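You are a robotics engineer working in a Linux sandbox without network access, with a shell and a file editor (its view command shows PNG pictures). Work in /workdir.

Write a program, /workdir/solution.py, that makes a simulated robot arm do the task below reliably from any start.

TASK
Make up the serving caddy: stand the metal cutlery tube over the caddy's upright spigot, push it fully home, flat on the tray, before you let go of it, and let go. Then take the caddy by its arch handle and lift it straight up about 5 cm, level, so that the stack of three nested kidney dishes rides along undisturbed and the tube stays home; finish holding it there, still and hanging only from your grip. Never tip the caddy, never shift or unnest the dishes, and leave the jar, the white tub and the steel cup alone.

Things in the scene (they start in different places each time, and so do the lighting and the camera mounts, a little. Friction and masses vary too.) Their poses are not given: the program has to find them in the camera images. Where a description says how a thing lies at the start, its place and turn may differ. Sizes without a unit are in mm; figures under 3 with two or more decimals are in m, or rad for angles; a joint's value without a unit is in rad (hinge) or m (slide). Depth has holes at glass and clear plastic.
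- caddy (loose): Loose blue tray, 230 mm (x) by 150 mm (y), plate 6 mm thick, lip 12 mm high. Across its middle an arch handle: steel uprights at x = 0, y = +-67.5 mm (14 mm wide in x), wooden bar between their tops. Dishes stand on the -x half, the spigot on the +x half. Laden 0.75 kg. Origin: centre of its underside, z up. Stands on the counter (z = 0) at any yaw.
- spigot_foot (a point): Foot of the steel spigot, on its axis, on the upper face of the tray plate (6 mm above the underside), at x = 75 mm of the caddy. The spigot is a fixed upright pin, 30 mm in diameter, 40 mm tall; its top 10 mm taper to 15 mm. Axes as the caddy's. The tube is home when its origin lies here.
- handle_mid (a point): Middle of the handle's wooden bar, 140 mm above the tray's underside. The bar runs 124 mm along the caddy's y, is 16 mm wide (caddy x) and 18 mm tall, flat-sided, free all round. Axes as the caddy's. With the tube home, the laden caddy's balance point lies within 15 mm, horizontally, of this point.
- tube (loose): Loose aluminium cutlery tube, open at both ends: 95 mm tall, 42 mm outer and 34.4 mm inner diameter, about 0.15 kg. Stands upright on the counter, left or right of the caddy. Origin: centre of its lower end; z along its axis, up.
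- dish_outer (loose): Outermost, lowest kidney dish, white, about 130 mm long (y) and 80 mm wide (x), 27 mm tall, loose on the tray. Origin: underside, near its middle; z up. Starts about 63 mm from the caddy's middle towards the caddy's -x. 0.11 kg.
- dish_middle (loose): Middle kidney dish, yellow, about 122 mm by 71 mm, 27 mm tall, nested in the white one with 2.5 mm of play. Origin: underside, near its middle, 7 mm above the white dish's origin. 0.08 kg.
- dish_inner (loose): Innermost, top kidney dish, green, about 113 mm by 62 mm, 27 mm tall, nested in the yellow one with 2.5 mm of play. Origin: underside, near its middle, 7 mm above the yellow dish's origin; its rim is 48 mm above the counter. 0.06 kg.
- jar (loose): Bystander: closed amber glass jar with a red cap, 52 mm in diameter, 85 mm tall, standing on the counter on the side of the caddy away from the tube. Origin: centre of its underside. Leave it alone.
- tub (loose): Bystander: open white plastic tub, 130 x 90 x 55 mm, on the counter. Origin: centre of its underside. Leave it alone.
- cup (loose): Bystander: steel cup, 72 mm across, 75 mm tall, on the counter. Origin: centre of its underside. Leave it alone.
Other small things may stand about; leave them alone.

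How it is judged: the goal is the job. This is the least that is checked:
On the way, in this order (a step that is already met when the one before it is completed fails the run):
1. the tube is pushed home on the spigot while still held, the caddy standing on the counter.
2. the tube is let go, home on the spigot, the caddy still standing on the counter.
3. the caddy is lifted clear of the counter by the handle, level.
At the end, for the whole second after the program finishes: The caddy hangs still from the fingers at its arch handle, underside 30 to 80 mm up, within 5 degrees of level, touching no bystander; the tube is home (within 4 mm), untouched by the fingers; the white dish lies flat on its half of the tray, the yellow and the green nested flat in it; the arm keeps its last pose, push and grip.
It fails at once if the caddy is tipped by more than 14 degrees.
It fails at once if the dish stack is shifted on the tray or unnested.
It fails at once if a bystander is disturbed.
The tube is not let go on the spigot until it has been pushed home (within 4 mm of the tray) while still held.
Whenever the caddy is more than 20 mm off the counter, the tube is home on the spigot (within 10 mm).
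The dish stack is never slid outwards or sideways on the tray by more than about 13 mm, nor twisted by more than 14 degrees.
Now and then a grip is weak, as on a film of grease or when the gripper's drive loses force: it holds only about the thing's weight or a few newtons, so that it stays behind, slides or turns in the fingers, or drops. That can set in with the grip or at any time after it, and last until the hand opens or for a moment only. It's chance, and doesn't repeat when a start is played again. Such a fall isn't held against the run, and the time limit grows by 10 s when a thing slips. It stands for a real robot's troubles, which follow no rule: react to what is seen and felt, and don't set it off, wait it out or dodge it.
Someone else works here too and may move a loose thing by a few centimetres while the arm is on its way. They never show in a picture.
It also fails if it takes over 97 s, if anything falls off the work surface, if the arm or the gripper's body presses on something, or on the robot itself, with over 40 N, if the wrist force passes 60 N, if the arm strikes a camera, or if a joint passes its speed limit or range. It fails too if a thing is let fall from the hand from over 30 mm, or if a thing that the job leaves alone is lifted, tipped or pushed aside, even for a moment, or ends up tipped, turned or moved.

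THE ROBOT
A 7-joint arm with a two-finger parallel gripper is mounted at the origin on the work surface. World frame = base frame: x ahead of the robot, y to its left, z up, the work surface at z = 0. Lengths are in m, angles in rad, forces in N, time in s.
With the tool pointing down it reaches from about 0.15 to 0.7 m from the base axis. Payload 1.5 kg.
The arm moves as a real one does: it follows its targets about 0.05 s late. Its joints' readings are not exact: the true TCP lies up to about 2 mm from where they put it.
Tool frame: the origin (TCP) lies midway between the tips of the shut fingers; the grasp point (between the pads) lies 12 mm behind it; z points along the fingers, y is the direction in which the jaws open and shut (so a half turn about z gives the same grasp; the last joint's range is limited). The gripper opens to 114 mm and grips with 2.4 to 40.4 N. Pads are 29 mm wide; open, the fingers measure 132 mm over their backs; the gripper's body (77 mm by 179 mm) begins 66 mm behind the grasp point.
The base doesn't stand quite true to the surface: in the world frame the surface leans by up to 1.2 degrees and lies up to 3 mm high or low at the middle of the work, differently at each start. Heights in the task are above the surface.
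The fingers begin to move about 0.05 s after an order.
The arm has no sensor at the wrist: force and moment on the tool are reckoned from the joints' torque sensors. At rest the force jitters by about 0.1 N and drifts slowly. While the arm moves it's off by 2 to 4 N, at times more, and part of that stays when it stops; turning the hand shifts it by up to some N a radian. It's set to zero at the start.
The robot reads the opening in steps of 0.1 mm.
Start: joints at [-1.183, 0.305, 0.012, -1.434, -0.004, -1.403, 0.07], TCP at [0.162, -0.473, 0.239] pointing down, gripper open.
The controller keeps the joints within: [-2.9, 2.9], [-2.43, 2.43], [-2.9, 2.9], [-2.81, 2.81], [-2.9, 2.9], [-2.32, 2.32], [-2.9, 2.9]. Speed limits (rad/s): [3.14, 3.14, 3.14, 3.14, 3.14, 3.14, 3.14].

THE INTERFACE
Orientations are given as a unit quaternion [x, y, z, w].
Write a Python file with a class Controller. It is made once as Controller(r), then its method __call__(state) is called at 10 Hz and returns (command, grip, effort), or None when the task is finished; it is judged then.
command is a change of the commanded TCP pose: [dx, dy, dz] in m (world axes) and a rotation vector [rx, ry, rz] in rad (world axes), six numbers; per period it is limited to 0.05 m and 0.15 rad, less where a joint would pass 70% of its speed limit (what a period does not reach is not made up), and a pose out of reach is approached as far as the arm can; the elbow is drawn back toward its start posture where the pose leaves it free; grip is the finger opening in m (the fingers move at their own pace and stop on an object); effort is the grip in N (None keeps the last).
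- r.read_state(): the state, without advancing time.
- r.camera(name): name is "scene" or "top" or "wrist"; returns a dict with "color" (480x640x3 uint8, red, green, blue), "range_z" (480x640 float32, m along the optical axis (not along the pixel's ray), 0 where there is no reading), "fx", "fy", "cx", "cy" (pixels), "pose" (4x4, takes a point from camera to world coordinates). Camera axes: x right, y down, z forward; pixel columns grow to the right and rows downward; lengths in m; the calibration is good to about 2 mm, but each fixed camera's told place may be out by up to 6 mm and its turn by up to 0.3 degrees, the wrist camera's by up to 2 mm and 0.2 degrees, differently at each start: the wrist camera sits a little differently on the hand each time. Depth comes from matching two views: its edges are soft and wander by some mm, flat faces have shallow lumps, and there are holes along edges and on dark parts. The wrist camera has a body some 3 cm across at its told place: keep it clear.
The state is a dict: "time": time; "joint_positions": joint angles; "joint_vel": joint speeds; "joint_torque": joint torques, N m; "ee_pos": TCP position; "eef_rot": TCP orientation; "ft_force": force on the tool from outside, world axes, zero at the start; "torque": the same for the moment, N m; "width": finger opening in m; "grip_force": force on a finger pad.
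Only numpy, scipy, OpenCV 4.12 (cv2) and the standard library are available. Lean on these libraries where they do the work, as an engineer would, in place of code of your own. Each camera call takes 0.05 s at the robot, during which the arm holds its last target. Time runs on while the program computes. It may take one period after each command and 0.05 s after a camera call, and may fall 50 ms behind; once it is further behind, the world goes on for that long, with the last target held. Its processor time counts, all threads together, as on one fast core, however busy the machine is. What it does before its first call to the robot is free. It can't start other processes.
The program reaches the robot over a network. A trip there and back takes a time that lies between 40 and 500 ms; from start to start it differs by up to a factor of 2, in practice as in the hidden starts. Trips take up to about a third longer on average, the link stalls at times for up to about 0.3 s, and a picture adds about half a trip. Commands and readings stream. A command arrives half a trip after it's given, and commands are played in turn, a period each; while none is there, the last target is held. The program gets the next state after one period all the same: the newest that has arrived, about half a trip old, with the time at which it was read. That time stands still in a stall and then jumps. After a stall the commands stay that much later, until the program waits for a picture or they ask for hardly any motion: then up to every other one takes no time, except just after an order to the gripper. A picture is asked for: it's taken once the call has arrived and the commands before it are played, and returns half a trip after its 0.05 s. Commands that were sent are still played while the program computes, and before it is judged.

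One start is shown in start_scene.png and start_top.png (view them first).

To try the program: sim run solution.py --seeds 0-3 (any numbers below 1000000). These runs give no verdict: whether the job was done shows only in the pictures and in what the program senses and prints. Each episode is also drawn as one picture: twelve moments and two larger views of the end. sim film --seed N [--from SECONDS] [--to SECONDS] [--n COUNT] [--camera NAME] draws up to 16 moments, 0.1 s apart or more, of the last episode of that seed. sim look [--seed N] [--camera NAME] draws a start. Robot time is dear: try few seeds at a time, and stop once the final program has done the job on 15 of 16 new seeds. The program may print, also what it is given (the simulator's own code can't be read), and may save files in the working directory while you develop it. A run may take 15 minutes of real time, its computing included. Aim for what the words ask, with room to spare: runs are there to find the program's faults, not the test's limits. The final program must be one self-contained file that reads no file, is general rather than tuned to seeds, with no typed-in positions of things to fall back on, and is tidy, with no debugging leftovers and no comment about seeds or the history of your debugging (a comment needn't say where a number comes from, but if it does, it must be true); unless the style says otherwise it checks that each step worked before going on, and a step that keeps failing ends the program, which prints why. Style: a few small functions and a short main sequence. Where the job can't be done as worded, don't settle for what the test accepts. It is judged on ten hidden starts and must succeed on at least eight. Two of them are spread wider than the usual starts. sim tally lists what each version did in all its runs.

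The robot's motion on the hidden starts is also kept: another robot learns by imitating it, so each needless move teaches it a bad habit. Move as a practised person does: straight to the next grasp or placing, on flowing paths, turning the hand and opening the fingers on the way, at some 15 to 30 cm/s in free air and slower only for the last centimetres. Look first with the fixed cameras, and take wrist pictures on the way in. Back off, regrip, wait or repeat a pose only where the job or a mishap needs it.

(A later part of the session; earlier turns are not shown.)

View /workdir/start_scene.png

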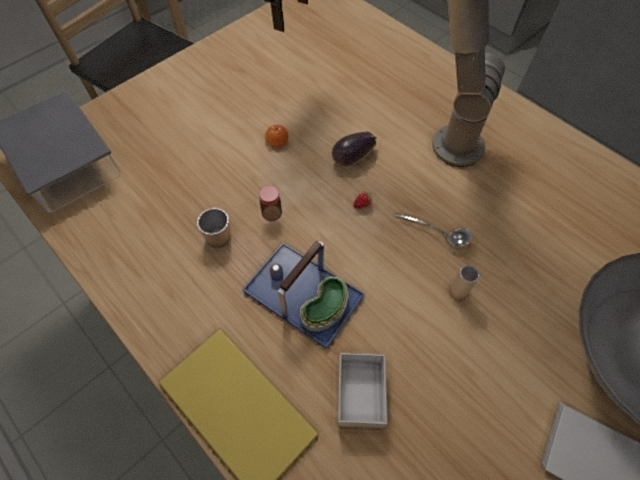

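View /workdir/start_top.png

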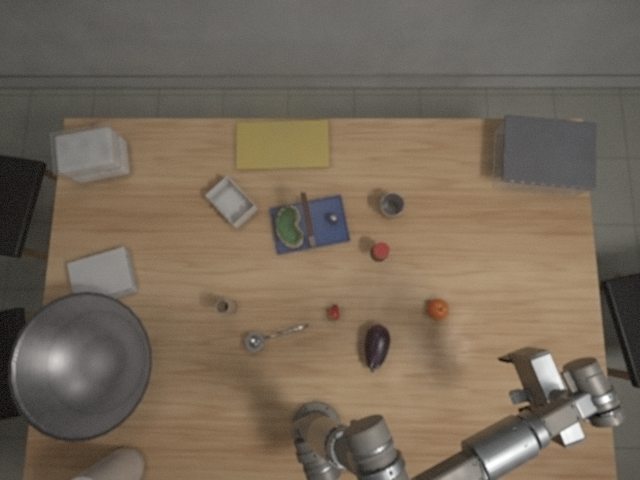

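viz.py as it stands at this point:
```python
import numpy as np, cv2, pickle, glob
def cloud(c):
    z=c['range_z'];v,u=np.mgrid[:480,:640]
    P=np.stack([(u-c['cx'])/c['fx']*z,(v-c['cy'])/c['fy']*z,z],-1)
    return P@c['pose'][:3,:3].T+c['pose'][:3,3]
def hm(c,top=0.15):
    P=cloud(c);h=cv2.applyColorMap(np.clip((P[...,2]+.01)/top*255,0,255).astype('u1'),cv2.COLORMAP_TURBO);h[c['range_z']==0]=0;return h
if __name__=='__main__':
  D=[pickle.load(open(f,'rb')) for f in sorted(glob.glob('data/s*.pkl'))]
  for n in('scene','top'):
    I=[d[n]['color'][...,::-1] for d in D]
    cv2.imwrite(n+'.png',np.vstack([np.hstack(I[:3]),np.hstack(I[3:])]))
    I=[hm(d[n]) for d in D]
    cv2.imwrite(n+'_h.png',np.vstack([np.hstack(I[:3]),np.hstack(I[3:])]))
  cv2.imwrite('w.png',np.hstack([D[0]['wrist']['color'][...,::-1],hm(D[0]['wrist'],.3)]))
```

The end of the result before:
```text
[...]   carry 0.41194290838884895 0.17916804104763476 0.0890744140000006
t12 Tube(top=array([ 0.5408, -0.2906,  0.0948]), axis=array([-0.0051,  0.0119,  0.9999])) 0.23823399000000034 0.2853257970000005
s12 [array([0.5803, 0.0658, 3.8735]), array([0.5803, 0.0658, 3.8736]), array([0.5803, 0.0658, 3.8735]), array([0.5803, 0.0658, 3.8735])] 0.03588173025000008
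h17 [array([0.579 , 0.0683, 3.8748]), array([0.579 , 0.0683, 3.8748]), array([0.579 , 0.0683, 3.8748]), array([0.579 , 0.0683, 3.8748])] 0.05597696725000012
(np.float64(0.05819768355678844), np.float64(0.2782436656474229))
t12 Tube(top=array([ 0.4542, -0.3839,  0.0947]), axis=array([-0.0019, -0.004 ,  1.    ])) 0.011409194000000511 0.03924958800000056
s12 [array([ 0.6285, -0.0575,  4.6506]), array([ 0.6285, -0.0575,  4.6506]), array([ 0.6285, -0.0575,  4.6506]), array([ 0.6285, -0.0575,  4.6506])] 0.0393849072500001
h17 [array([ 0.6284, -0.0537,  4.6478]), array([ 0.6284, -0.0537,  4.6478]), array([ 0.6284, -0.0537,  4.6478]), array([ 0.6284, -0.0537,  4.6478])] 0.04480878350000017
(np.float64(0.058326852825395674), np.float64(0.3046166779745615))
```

```bash
cd /workdir; cat solution.py hook.py > dev.py; sim run dev.py --seeds 2-9
```

```text
seed 2: ran (15.75 s, 0.37 s of it while the program computed)
  peaks (forces smoothed over 0.04 s; joint_speed as a share of its limit): {'wrist_N': 11.42, 'joint_speed': 0.39}; upsets: ['tube was moved 19 mm at 2.7 s']
  printed:
    in hand [-0.002  0.001 -1.   ] [ 0.0002 -0.      0.0575]
    home 13.51485165290331 [ 4.79859513e-04 -1.53728333e-04 -9.13894146e-05] 0.2735015522899364
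    hang 0.05248409156552127 0.2033245802845054 -0.0016016044742089494
    Done: the caddy hangs from its handle with the tube home.
    pick_tube@0.0 close_on@4.3 carry_tube@4.9 seat_tube@7.4 open_to@9.1 grip_handle@9.7 close_on@12.5 rise_to@13.2 @14.1 data/r_5352.pkl
seed 3: ran (17.88 s, 0.24 s of it while the program computed)
  peaks (forces smoothed over 0.04 s; joint_speed as a share of its limit): {'wrist_N': 8.26, 'joint_speed': 0.4}; upsets: ['tube was moved 25 mm at 3.7 s']
  printed:
    in hand [ 0.001  0.003 -1.   ] [ 0.0012 -0.0001  0.057 ]
    home 7.499239227630469 [ 2.61310786e-04  1.20185098e-04 -4.55863147e-05] 0.10701832267490298
    hang 0.054390991414212 0.5004834162596231 -0.0032019397831291874
    Done: the caddy hangs from its handle with the tube home.
    pick_tube@0.0 close_on@6.1 carry_tube@6.7 seat_tube@9.5 open_to@11.3 grip_handle@11.8 close_on@14.7 rise_to@15.4 @16.3 data/r_5350.pkl
seed 4: ran (15.17 s, 0.19 s of it while the program computed)
  peaks (forces smoothed over 0.04 s; joint_speed as a share of its limit): {'wrist_N': 8.3, 'joint_speed': 0.41}
  printed:
    in hand [ 0.003 -0.    -1.   ] [-0.0011  0.0001  0.058 ]
    home 9.330078962353086 [ 1.70452468e-04 -1.14739073e-05 -7.06827622e-04] 0.37495110074659466
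    hang 0.05371504128843757 0.3611923562204571 -0.0025707931971407916
    Done: the caddy hangs from its handle with the tube home.
    pick_tube@0.0 close_on@3.8 carry_tube@4.4 seat_tube@6.8 open_to@8.6 grip_handle@9.2 close_on@12.0 rise_to@12.7 @13.6 data/r_5351.pkl
seed 5: ran (17.42 s, 0.17 s of it while the program computed)
  peaks (forces smoothed over 0.04 s; joint_speed as a share of its limit): {'wrist_N': 8.03, 'joint_speed': 0.4}
  printed:
    in hand [ 0.004  0.002 -1.   ] [0.0005 0.0003 0.0579]
    home 9.56147561548801 [ 5.34341515e-04 -6.29389103e-05 -4.29757831e-04] 0.14897086318261343
    hang 0.05422438454454394 0.5624631959983334 -0.0029854080787383303
    Done: the caddy hangs from its handle with the tube home.
    pick_tube@0.0 close_on@5.7 carry_tube@6.3 seat_tube@9.2 open_to@10.8 grip_handle@11.4 close_on@14.2 rise_to@14.9 @15.8 data/r_5354.pkl
seed 6: ran (17.2 s, 0.23 s of it while the program computed)
  peaks (forces smoothed over 0.04 s; joint_speed as a share of its limit): {'wrist_N': 11.28, 'joint_speed': 0.47}
  printed:
    in hand [ 0.01  -0.001 -1.   ] [-0.0024  0.001   0.0571]
    home 13.783365868137995 [ 0.00073832 -0.00058205 -0.0003913 ] 0.29778435160854005
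    hang 0.05234797239048612 0.2964911842022745 -0.0015220798404962516
    Done: the caddy hangs from its handle with the tube home.
    pick_tube@0.0 close_on@5.7 carry_tube@6.4 seat_tube@8.3 open_to@10.1 grip_handle@10.8 close_on@13.8 rise_to@14.6 @15.5 data/r_7010.pkl
seed 7: ran (17.19 s, 0.33 s of it while the program computed)
  peaks (forces smoothed over 0.04 s; joint_speed as a share of its limit): {'wrist_N': 11.95, 'joint_speed': 0.51}
  printed:
    in hand [ 0.001 -0.    -1.   ] [-0.0015 -0.0006  0.0564]
    home 12.106738284824068 [ 0.00017686 -0.00051613  0.00048624] 0.5462771818468426
    hang 0.05404831521480126 0.5272889100560473 -0.0029384292255369843
    Done: the caddy hangs from its handle with the tube home.
    pick_tube@0.0 close_on@5.4 carry_tube@6.0 seat_tube@8.7 open_to@10.3 grip_handle@10.9 close_on@13.9 rise_to@14.6 @15.5 data/r_7034.pkl
seed 8: ran (18.12 s, 0.53 s of it while the program computed)
  peaks (forces smoothed over 0.04 s; joint_speed as a share of its limit): {'wrist_N': 10.52, 'joint_speed': 0.45}; upsets: ['tube was moved 16 mm at 3.2 s']
  printed:
    in hand [ 0.003 -0.003 -1.   ] [-0.0001  0.0001  0.0559]
    home 10.69427031263941 [ 1.17952983e-03 -2.12556098e-03 -2.71735285e-05] 0.4072241065228093
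    hang 0.05219833198164398 0.17145096191397066 -0.0014456010789130683
    Done: the caddy hangs from its handle with the tube home.
    pick_tube@0.0 close_on@5.9 carry_tube@6.6 seat_tube@9.1 open_to@11.0 grip_handle@11.8 close_on@14.7 rise_to@15.5 @16.4 data/r_7059.pkl
seed 9: ran (13.62 s, 0.26 s of it while the program computed)
  peaks (forces smoothed over 0.04 s; joint_speed as a share of its limit): {'wrist_N': 13.66, 'joint_speed': 0.4}; upsets: ['tube was moved 22 mm at 2.3 s']
  printed:
    in hand [ 0.001  0.004 -1.   ] [ 0.0009 -0.0001  0.0569]
    home 14.485239171319392 [ 0.00036551 -0.00073366 -0.00021775] 0.21799166952427534
    Stopped: the tube did not stay home.
    pick_tube@0.0 close_on@3.9 carry_tube@4.6 seat_tube@7.2 open_to@9.2 grip_handle@9.9 @11.8 data/r_7062.pkl
seed 2 drawn, picture: /workdir/pics/film_16_2.png
seed 3 drawn, picture: /workdir/pics/film_16_3.png
seed 4 drawn, picture: /workdir/pics/film_16_4.png
seed 5 drawn, picture: /workdir/pics/film_16_5.png
seed 6 drawn, picture: /workdir/pics/film_16_6.png
seed 7 drawn, picture: /workdir/pics/film_16_7.png
seed 8 drawn, picture: /workdir/pics/film_16_8.png
seed 9 drawn, picture: /workdir/pics/film_16_9.png
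8 run
```

View /workdir/pics/film_16_9.png

```bash
cd /workdir; cat > t2.py <<'E'
import pickle,sys,numpy as np,cv2
from viz import hm
np.set_printoptions(suppress=True,linewidth=200)
log,pics=pickle.load(open(sys.argv[1],'rb'))
a,b=(float(x) for x in sys.argv[2:4])
for st,pose,tg,nm in log:
    if a<=st['time']<=b: print('%.2f %-10s'%(st['time'],nm),(pose[:3]*1e3).round(1),'%.2f'%pose[3],(tg*1e3).round(1),(st['ee_pos']*1e3).round(1),st['ft_force'].round(1),'%.4f %.1f'%(st['width'],st['grip_force']))
I=[cv2.putText(p[1]['color'][...,::-1].copy(),'%s %.1f'%(p[0],p[2]['time']),(10,460),0,1,(0,255,255),2) for p in pics[1:]]
while len(I)%3:I.append(I[0]*0)
cv2.imwrite('o.png',np.vstack([np.hstack(I[i:i+3]) for i in range(0,len(I),3)]))
E
python3 t2.py data/r_7062.pkl 1.5 12
```

View /workdir/o.png

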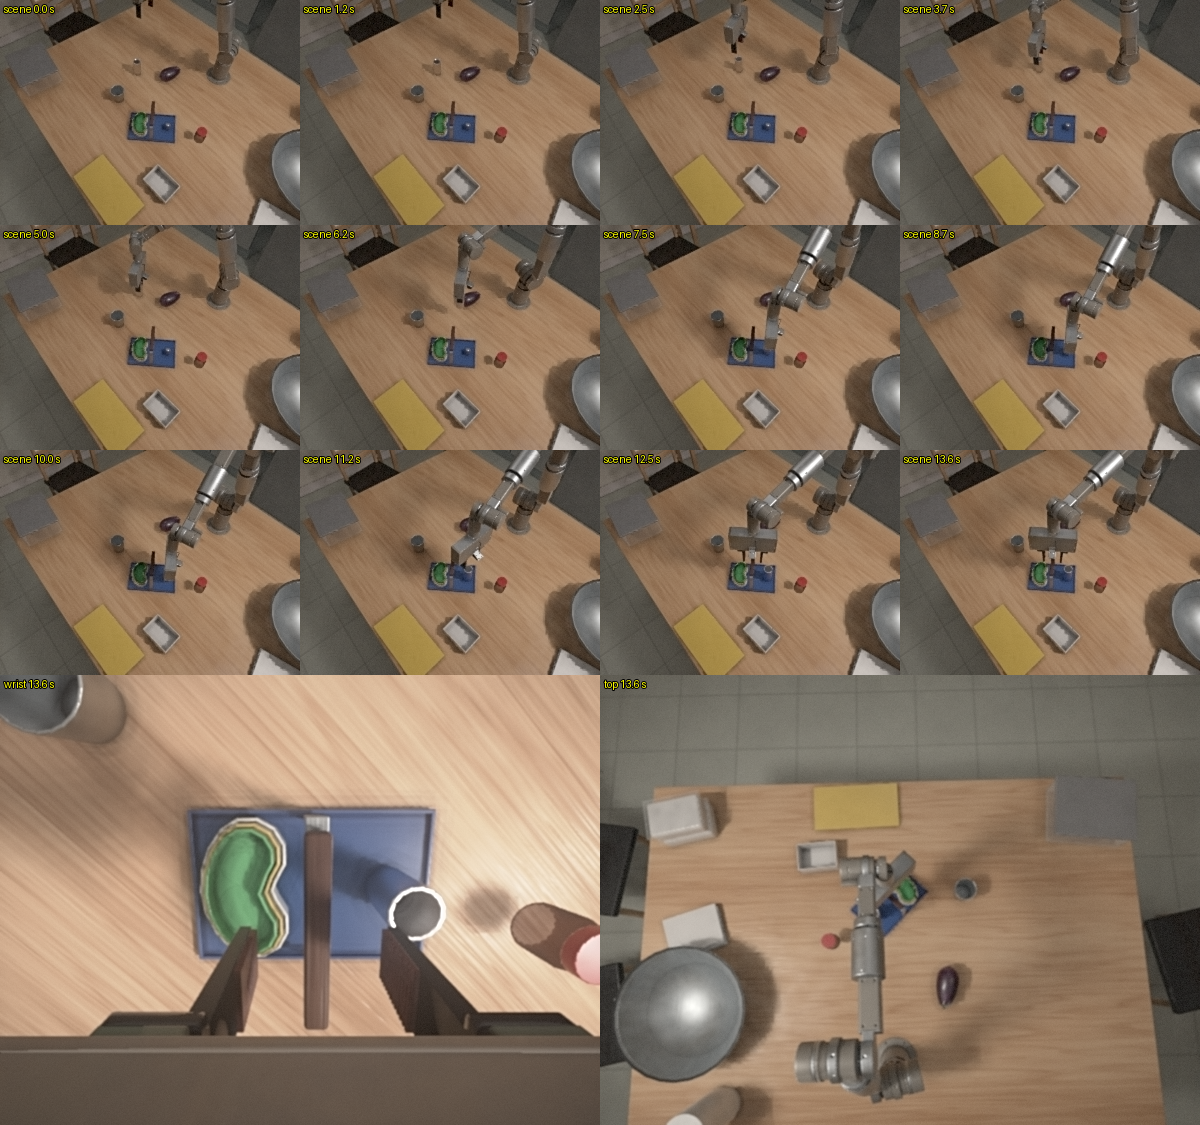

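```text
1.56 pick_tube  [ 210.1 -431.3  212.1] -1.20 [ 212.7 -430.3  217.3] [ 167.  -471.   238.4] [ 0.4 -1.6 -1.4] 0.1029 0.0
1.66 pick_tube  [ 229.2 -415.3  204.3] -1.18 [ 231.7 -414.3  209.2] [ 174.3 -464.   234.4] [-1.6 -0.1 -0.5] 0.0918 0.0
1.75 pick_tube  [ 248.3 -399.3  196.5] -1.16 [ 250.7 -398.4  201. ] [ 184.4 -454.4  229.2] [ 0.6 -1.7 -1.3] 0.0818 0.0
1.86 pick_tube  [ 267.4 -383.3  188.7] -1.14 [ 269.7 -382.4  192.9] [ 201.3 -439.9  221.7] [-0.7 -0.3 -2.4] 0.0783 0.0
1.96 pick_tube  [ 286.5 -367.3  180.8] -1.12 [ 288.7 -366.4  184.8] [ 221.  -423.7  213.8] [-0.  -1.1 -0.5] 0.0780 0.0
2.06 pick_tube  [ 305.5 -351.3  173. ] -1.09 [ 307.6 -350.4  176.6] [ 242.6 -406.5  205.6] [ 0.5  0.  -1.5] 0.0780 0.0
2.16 pick_tube  [ 323.7 -336.   165.3] -1.08 [ 325.8 -335.2  168.6] [ 262.1 -389.8  197.5] [ 0.1  0.1 -0.8] 0.0780 0.0
2.26 pick_tube  [ 337.2 -324.7  156.4] -1.06 [ 339.1 -324.   159.5] [ 280.5 -374.3  189.4] [ 0.6  0.1 -1.9] 0.0780 0.0
2.36 pick_tube  [ 343.3 -319.6  142.1] -1.05 [ 345.1 -318.9  145.1] [ 298.  -359.1  182.6] [-1.9 -0.3 -0.8] 0.0780 0.0
2.46 pick_tube  [ 344.5 -318.6  128.2] -1.04 [ 346.  -318.   131.2] [ 317.1 -342.8  175.9] [-1.   0.9 -1.2] 0.0780 0.0
2.56 pick_tube  [ 344.6 -318.5  119.9] -1.04 [ 346.1 -317.9  122.9] [ 335.3 -327.3  167.8] [ 0.4 -0.6 -1.5] 0.0780 0.0
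2.66 pick_tube  [ 344.7 -318.5  117. ] -1.04 [ 346.1 -317.9  120. ] [ 346.2 -319.2  156.5] [ 0.7 -0.  -0.3] 0.0780 0.0
2.76 pick_tube  [ 342.3 -319.9  115.5] -1.03 [ 344.  -319.   118.5] [ 349.6 -315.   141.7] [ 0.4  0.9 -2. ] 0.0780 0.0
3.22 pick_tube  [ 336.3 -323.   111.1] -1.00 [ 338.  -322.1  114.3] [ 345.  -318.9  120.2] [ 0.6  1.1 -1.9] 0.0780 0.0
3.32 pick_tube  [ 330.  -326.4  102.6] -0.95 [ 331.5 -325.5  105.8] [ 346.8 -317.9  119.9] [-0.9  0.  -3.2] 0.0780 0.0
3.42 pick_tube  [ 328.  -327.4   91.5] -0.94 [ 329.4 -326.7   94.8] [ 346.3 -318.2  119. ] [ 0.9 -0.  -1.5] 0.0780 0.0
3.52 pick_tube  [ 328.  -327.4   80.1] -0.94 [ 329.2 -326.8   83.4] [ 343.3 -319.1  116. ] [ 2.4  0.9 -0.7] 0.0780 0.0
3.62 pick_tube  [ 328.  -327.4   68.8] -0.94 [ 329.  -326.9   72.1] [ 337.8 -321.7  109.5] [ 2.   1.5 -0.4] 0.0780 0.0
3.72 pick_tube  [ 328.  -327.4   60.7] -0.94 [ 328.9 -326.9   64. ] [ 329.8 -326.2   99.7] [ 0.3 -0.2 -0.6] 0.0780 0.0
3.82 pick_tube  [ 328.  -327.4   58. ] -0.94 [ 328.8 -326.9   61.3] [ 326.9 -327.    88.2] [ 0.4  0.  -3. ] 0.0780 0.0
3.92 close_on   [ 328.  -327.4   58. ] -0.94 [ 328.8 -326.9   61.3] [ 330.7 -326.1   76.5] [-0.1 -0.3 -1.2] 0.0780 0.0
4.02 close_on   [ 328.  -327.4   58. ] -0.94 [ 328.8 -326.9   61.3] [ 331.1 -325.2   66.8] [ 1.1  2.2 -1. ] 0.0780 0.0
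4.12 close_on   [ 328.  -327.4   58. ] -0.94 [ 328.8 -326.9   61.3] [ 329.2 -326.1   61.7] [ 0.5  0.6 -3.9] 0.0780 0.0
4.22 close_on   [ 328.  -327.4   58. ] -0.94 [ 328.8 -326.9   61.3] [ 327.6 -328.5   60.6] [-1.1  0.2  0.1] 0.0762 0.0
4.32 close_on   [ 328.  -327.4   58. ] -0.94 [ 328.8 -326.9   61.3] [ 328.3 -327.7   60.6] [-0.2  1.   0.1] 0.0666 0.0
4.42 close_on   [ 328.  -327.4   58. ] -0.94 [ 328.8 -326.9   61.3] [ 328.2 -327.3   60.5] [-1.3  1.9 -0.3] 0.0556 0.0
4.52 close_on   [ 328.  -327.4   58. ] -0.94 [ 328.8 -326.9   61.3] [ 328.  -326.7   60.2] [-1.   0.7 -0.3] 0.0443 0.6
4.62 carry_tube [ 328.  -327.4   61. ] -0.94 [ 328.9 -326.9   64.3] [ 328.  -326.5   60.2] [ 0.4 -0.4  0.7] 0.0418 22.0
4.72 carry_tube [ 328.  -327.4   69.6] -0.94 [ 329.  -326.9   72.9] [ 328.  -326.5   60.2] [ 0.5 -1.  -0. ] 0.0418 22.0
4.82 carry_tube [ 328.  -327.4   84. ] -0.94 [ 329.3 -326.7   87.4] [ 328.  -326.4   60.2] [ 0.1 -0.4 -0.5] 0.0418 22.0
4.92 carry_tube [ 328.  -327.1  104.2] -0.94 [ 329.6 -326.3  107.5] [ 327.6 -325.8   60.8] [ 0.   0.3 -0.9] 0.0418 22.0
5.02 carry_tube [ 328.3 -323.7  122.9] -0.94 [ 330.2 -322.7  126.2] [ 327.3 -325.2   64.1] [-0.1  0.1 -3. ] 0.0418 22.0
5.12 carry_tube [ 329.2 -312.2  133.8] -0.94 [ 331.3 -311.1  137. ] [ 328.  -325.7   75.7] [-0.6  0.4 -4.2] 0.0418 22.0
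5.22 carry_tube [ 330.9 -291.9  140. ] -0.93 [ 333.  -290.8  143. ] [ 328.4 -325.7   93. ] [ 1.1  0.8 -4.5] 0.0418 22.0
5.32 carry_tube [ 333.  -266.5  145.7] -0.93 [ 335.2 -265.4  148.4] [ 329.3 -325.1  113.2] [ 1.4 -1.2 -3.4] 0.0418 22.0
5.42 carry_tube [ 335.1 -240.7  151.4] -0.92 [ 337.4 -239.5  153.9] [ 329.9 -319.5  129.2] [ 0.8 -0.8 -2.7] 0.0418 22.0
5.52 carry_tube [ 337.2 -214.9  157. ] -0.91 [ 339.6 -213.6  159.3] [ 330.  -306.1  139.7] [-0.3 -1.6 -2.3] 0.0418 22.0
5.62 carry_tube [ 339.4 -188.7  160.9] -0.90 [ 341.8 -187.5  162.9] [ 333.6 -283.2  145.8] [-0.9 -1.1 -2. ] 0.0418 22.0
5.72 carry_tube [ 341.6 -162.3  161.2] -0.89 [ 344.  -161.1  162.9] [ 336.7 -255.   151.3] [ 1.4 -1.7 -2.8] 0.0418 22.0
5.82 carry_tube [ 343.8 -135.9  160.3] -0.88 [ 346.2 -134.6  161.8] [ 340.5 -227.2  156.8] [ 0.6 -0.1 -3.9] 0.0418 22.0
5.92 carry_tube [ 346.2 -109.5  159.4] -0.86 [ 348.6 -108.3  160.6] [ 343.  -201.6  161.7] [-0.5  0.4 -3.3] 0.0418 22.0
6.02 carry_tube [349.5 -83.2 158.4] -0.85 [351.9 -82.  159.5] [ 344.8 -176.3  163.9] [ 2.1  1.  -2.4] 0.0418 22.0
6.12 carry_tube [353.9 -57.1 157.5] -0.84 [356.3 -55.9 158.2] [ 346.2 -150.8  163.4] [-0.4  1.  -3.2] 0.0418 22.0
6.22 carry_tube [360.  -31.3 156.6] -0.83 [362.4 -30.1 157. ] [ 347.7 -125.   162.2] [ 0.6 -0.9 -3.8] 0.0418 22.0
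6.32 carry_tube [368.6  -6.2 155.6] -0.82 [370.9  -5.  155.7] [349.8 -98.4 161. ] [ 0.3 -0.1 -3.4] 0.0418 22.0
6.42 carry_tube [380.7  17.3 154.7] -0.81 [383.1  18.5 154.4] [353.1 -72.2 159.8] [ 0.5 -0.5 -3. ] 0.0418 22.0
6.52 carry_tube [398.2  37.  153.7] -0.81 [400.6  38.2 153.1] [358.6 -46.3 159.1] [ 0.2 -0.4 -3.7] 0.0418 22.0
6.62 carry_tube [420.9  50.6 152.8] -0.80 [423.2  51.7 151.6] [363.9 -20.1 157.4] [-0.1 -0.7 -3.8] 0.0418 22.0
6.72 carry_tube [442.3  59.6 151.6] -0.80 [444.6  60.7 150.1] [372.9   5.5 155.8] [-1.2  0.5 -4. ] 0.0418 22.0
6.82 carry_tube [458.   65.8 147.6] -0.80 [460.2  66.9 145.8] [387.7  29.5 154.7] [-1.7  2.5 -2.6] 0.0418 22.0
6.92 carry_tube [465.4  68.8 137.3] -0.80 [467.4  69.8 135.4] [407.4  46.3 153.5] [-0.5  1.  -2.3] 0.0418 22.0
7.02 carry_tube [467.1  69.4 128.9] -0.80 [469.   70.4 126.9] [432.1  58.3 152. ] [-0.4  0.4 -3.4] 0.0418 22.0
7.12 carry_tube [467.4  69.6 126. ] -0.80 [469.3  70.6 124. ] [451.5  66.1 149.4] [-1.   0.1 -4.2] 0.0418 22.0
7.22 seat_tube  [466.5  68.3 123.2] -0.80 [468.4  69.6 121.7] [463.6  71.3 142.6] [ 0.   0.  -3.6] 0.0418 22.0
7.67 seat_tube  [464.7  66.6 118.7] -0.80 [466.4  67.8 117.3] [469.3  66.7 124.5] [ 0.5  0.3 -2.9] 0.0418 22.0
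7.78 seat_tube  [463.   65.  114.1] -0.79 [464.7  66.2 112.7] [469.2  68.6 124.1] [ 0.1  0.5 -2.2] 0.0418 22.0
7.88 seat_tube  [461.9  63.9 109.1] -0.79 [463.5  65.1 107.8] [469.4  69.2 122.7] [-0.4  0.4 -3. ] 0.0418 22.0
7.97 seat_tube  [461.5  63.5 104. ] -0.79 [463.   64.6 102.6] [469.1  69.  119.1] [ 0.6  0.7 -2.4] 0.0418 22.0
8.07 seat_tube  [461.5  63.5  98.8] -0.79 [462.9  64.5  97.4] [465.3  67.8 114.3] [ 0.6  0.2 -1.8] 0.0418 22.0
8.18 seat_tube  [461.5  63.5  93.6] -0.79 [462.8  64.5  92.3] [462.9  66.1 109.4] [-1.   1.3 -1.9] 0.0418 22.0
8.28 seat_tube  [461.5  63.5  88.5] -0.79 [462.8  64.4  87.1] [462.8  64.9 104.4] [ 0.5 -0.1 -3.5] 0.0418 22.0
8.38 seat_tube  [461.5  63.5  83.3] -0.79 [462.7  64.4  81.9] [462.7  64.2  99.2] [ 0.2  0.5 -2. ] 0.0418 22.0
8.47 seat_tube  [461.5  63.5  78.1] -0.79 [462.6  64.3  76.7] [462.7  64.6  94. ] [-0.1 -0.3 -2.9] 0.0418 22.0
8.57 seat_tube  [461.5  63.5  72.9] -0.79 [462.5  64.3  71.5] [462.9  64.7  88.9] [ 0.5  2.3 -2.3] 0.0418 22.0
8.68 seat_tube  [461.5  63.5  67.7] -0.79 [462.5  64.2  66.4] [462.9  64.6  83.7] [ 1.   1.1 -3.2] 0.0418 22.0
8.78 seat_tube  [461.5  63.5  62.5] -0.79 [462.4  64.1  61.2] [462.7  64.5  78.5] [ 1.9 -0.3 -2.6] 0.0418 22.0
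8.88 seat_tube  [461.5  63.5  59.9] -0.79 [462.3  64.1  58.5] [462.6  64.4  73.3] [ 1.3  0.6 -3. ] 0.0418 22.0
8.97 seat_tube  [461.5  63.5  59.9] -0.79 [462.3  64.1  58.5] [462.6  64.3  68.6] [ 1.6  0.5 -3.4] 0.0418 22.0
9.07 seat_tube  [461.5  63.5  59.9] -0.79 [462.3  64.1  58.5] [462.7  64.3  63.4] [-0.4  0.4 -0.9] 0.0418 22.0
9.18 open_to    [461.4  63.5  59.8] -0.79 [462.3  64.1  58.5] [463.1  64.   61.4] [-0.6  1.4 13. ] 0.0418 22.0
9.62 open_to    [461.4  63.5  59.8] -0.79 [462.3  64.1  58.5] [463.   64.   61.3] [-0.6  0.5 12.5] 0.0418 22.0
9.72 open_to    [461.4  63.5  59.8] -0.79 [462.3  64.1  58.5] [463.   64.   61.3] [-0.7  0.6 12.5] 0.0418 22.0
9.82 open_to    [461.4  63.5  59.8] -0.79 [462.3  64.1  58.5] [462.7  64.4  59.9] [-0.3  2.  -0.8] 0.0443 0.0
9.93 grip_handle [461.4  63.5  62.6] -0.79 [462.4  64.1  61.3] [462.2  64.   58.3] [ 0.6  0.7 -1.9] 0.0541 0.0
10.02 grip_handle [461.4  63.5  70.7] -0.79 [462.5  64.2  69.5] [461.9  63.9  57.6] [ 0.4  0.9 -2.6] 0.0621 0.0
10.12 grip_handle [461.4  63.5  84.4] -0.79 [462.7  64.4  83.1] [461.5  63.9  57.2] [ 0.1  0.3 -1.5] 0.0639 0.0
10.22 grip_handle [461.4  63.5  98.2] -0.80 [462.9  64.5  96.9] [461.   63.9  57.5] [-0.4  0.6 -1.3] 0.0640 0.0
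10.32 grip_handle [461.4  63.5 109.2] -0.88 [463.1  64.6 108. ] [460.5  63.9  60.9] [ 1.1  0.4 -2.9] 0.0640 0.0
10.43 grip_handle [461.4  63.5 120.7] -0.99 [463.3  64.7 119.5] [461.1  64.   71.9] [-0.3  0.8 -1.7] 0.0640 0.0
10.53 grip_handle [461.4  63.5 132.3] -1.12 [463.5  64.8 131. ] [462.3  64.3  86.4] [ 0.8  0.6 -1.6] 0.0640 0.0
10.62 grip_handle [461.5  63.5 142.8] -1.24 [463.7  64.9 141.5] [462.9  64.4  99.4] [ 0.3 -0.5 -2.8] 0.0640 0.0
10.72 grip_handle [462.4  62.6 152.5] -1.37 [464.8  64.1 151.3] [462.7  64.5 110.5] [ 0.4  0.4 -3. ] 0.0640 0.0
10.82 grip_handle [464.7  60.3 161.5] -1.50 [467.2  61.9 160.2] [463.   64.7 122. ] [ 0.7  0.  -1.4] 0.0640 0.0
10.93 grip_handle [468.8  56.1 168.8] -1.63 [471.4  57.8 167.4] [463.3  64.8 133.1] [-0.1 -0.3 -2.6] 0.0640 0.0
11.03 grip_handle [474.6  50.3 173.4] -1.76 [477.2  52.1 172.1] [463.6  64.8 143.3] [ 0.3 -0.4 -3.2] 0.0640 0.0
11.12 grip_handle [481.3  43.5 175.2] -1.89 [484.   45.3 173.9] [464.7  64.5 152.7] [-1.1 -0.3 -1.5] 0.0640 0.0
11.22 grip_handle [488.7  36.1 174.9] -2.02 [491.4  37.9 173.5] [467.5  62.8 161.6] [ 0.3 -0.6 -1.7] 0.0640 0.0
11.32 grip_handle [496.3  28.5 173.8] -2.14 [499.   30.2 172.3] [472.   57.4 169.8] [ 1.2 -0.1 -1.5] 0.0640 0.0
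11.43 grip_handle [503.2  21.5 172.8] -2.23 [505.8  23.2 171.3] [478.4  51.4 173.6] [-0.1 -1.3 -1.8] 0.0640 0.0
11.53 grip_handle [509.1  15.6 171.9] -2.30 [511.7  17.3 170.3] [485.3  45.3 174.5] [-1.9 -0.7 -1.3] 0.0640 0.0
11.62 grip_handle [513.3  11.3 171.3] -2.34 [516.   13.  169.7] [492.7  38.  173.6] [-0.6 -1.5 -2. ] 0.0640 0.0
11.72 grip_handle [515.1   9.6 171. ] -2.36 [517.7  11.3 169.4] [500.1  30.5 172.4] [-0.9 -1.4 -2.5] 0.0640 0.0
11.82            [514.4   9.9 171.2] -2.36 [517.7  11.3 169.4] [506.9  23.1 171.3] [-1.3 -1.7 -1.6] 0.0640 0.0
```

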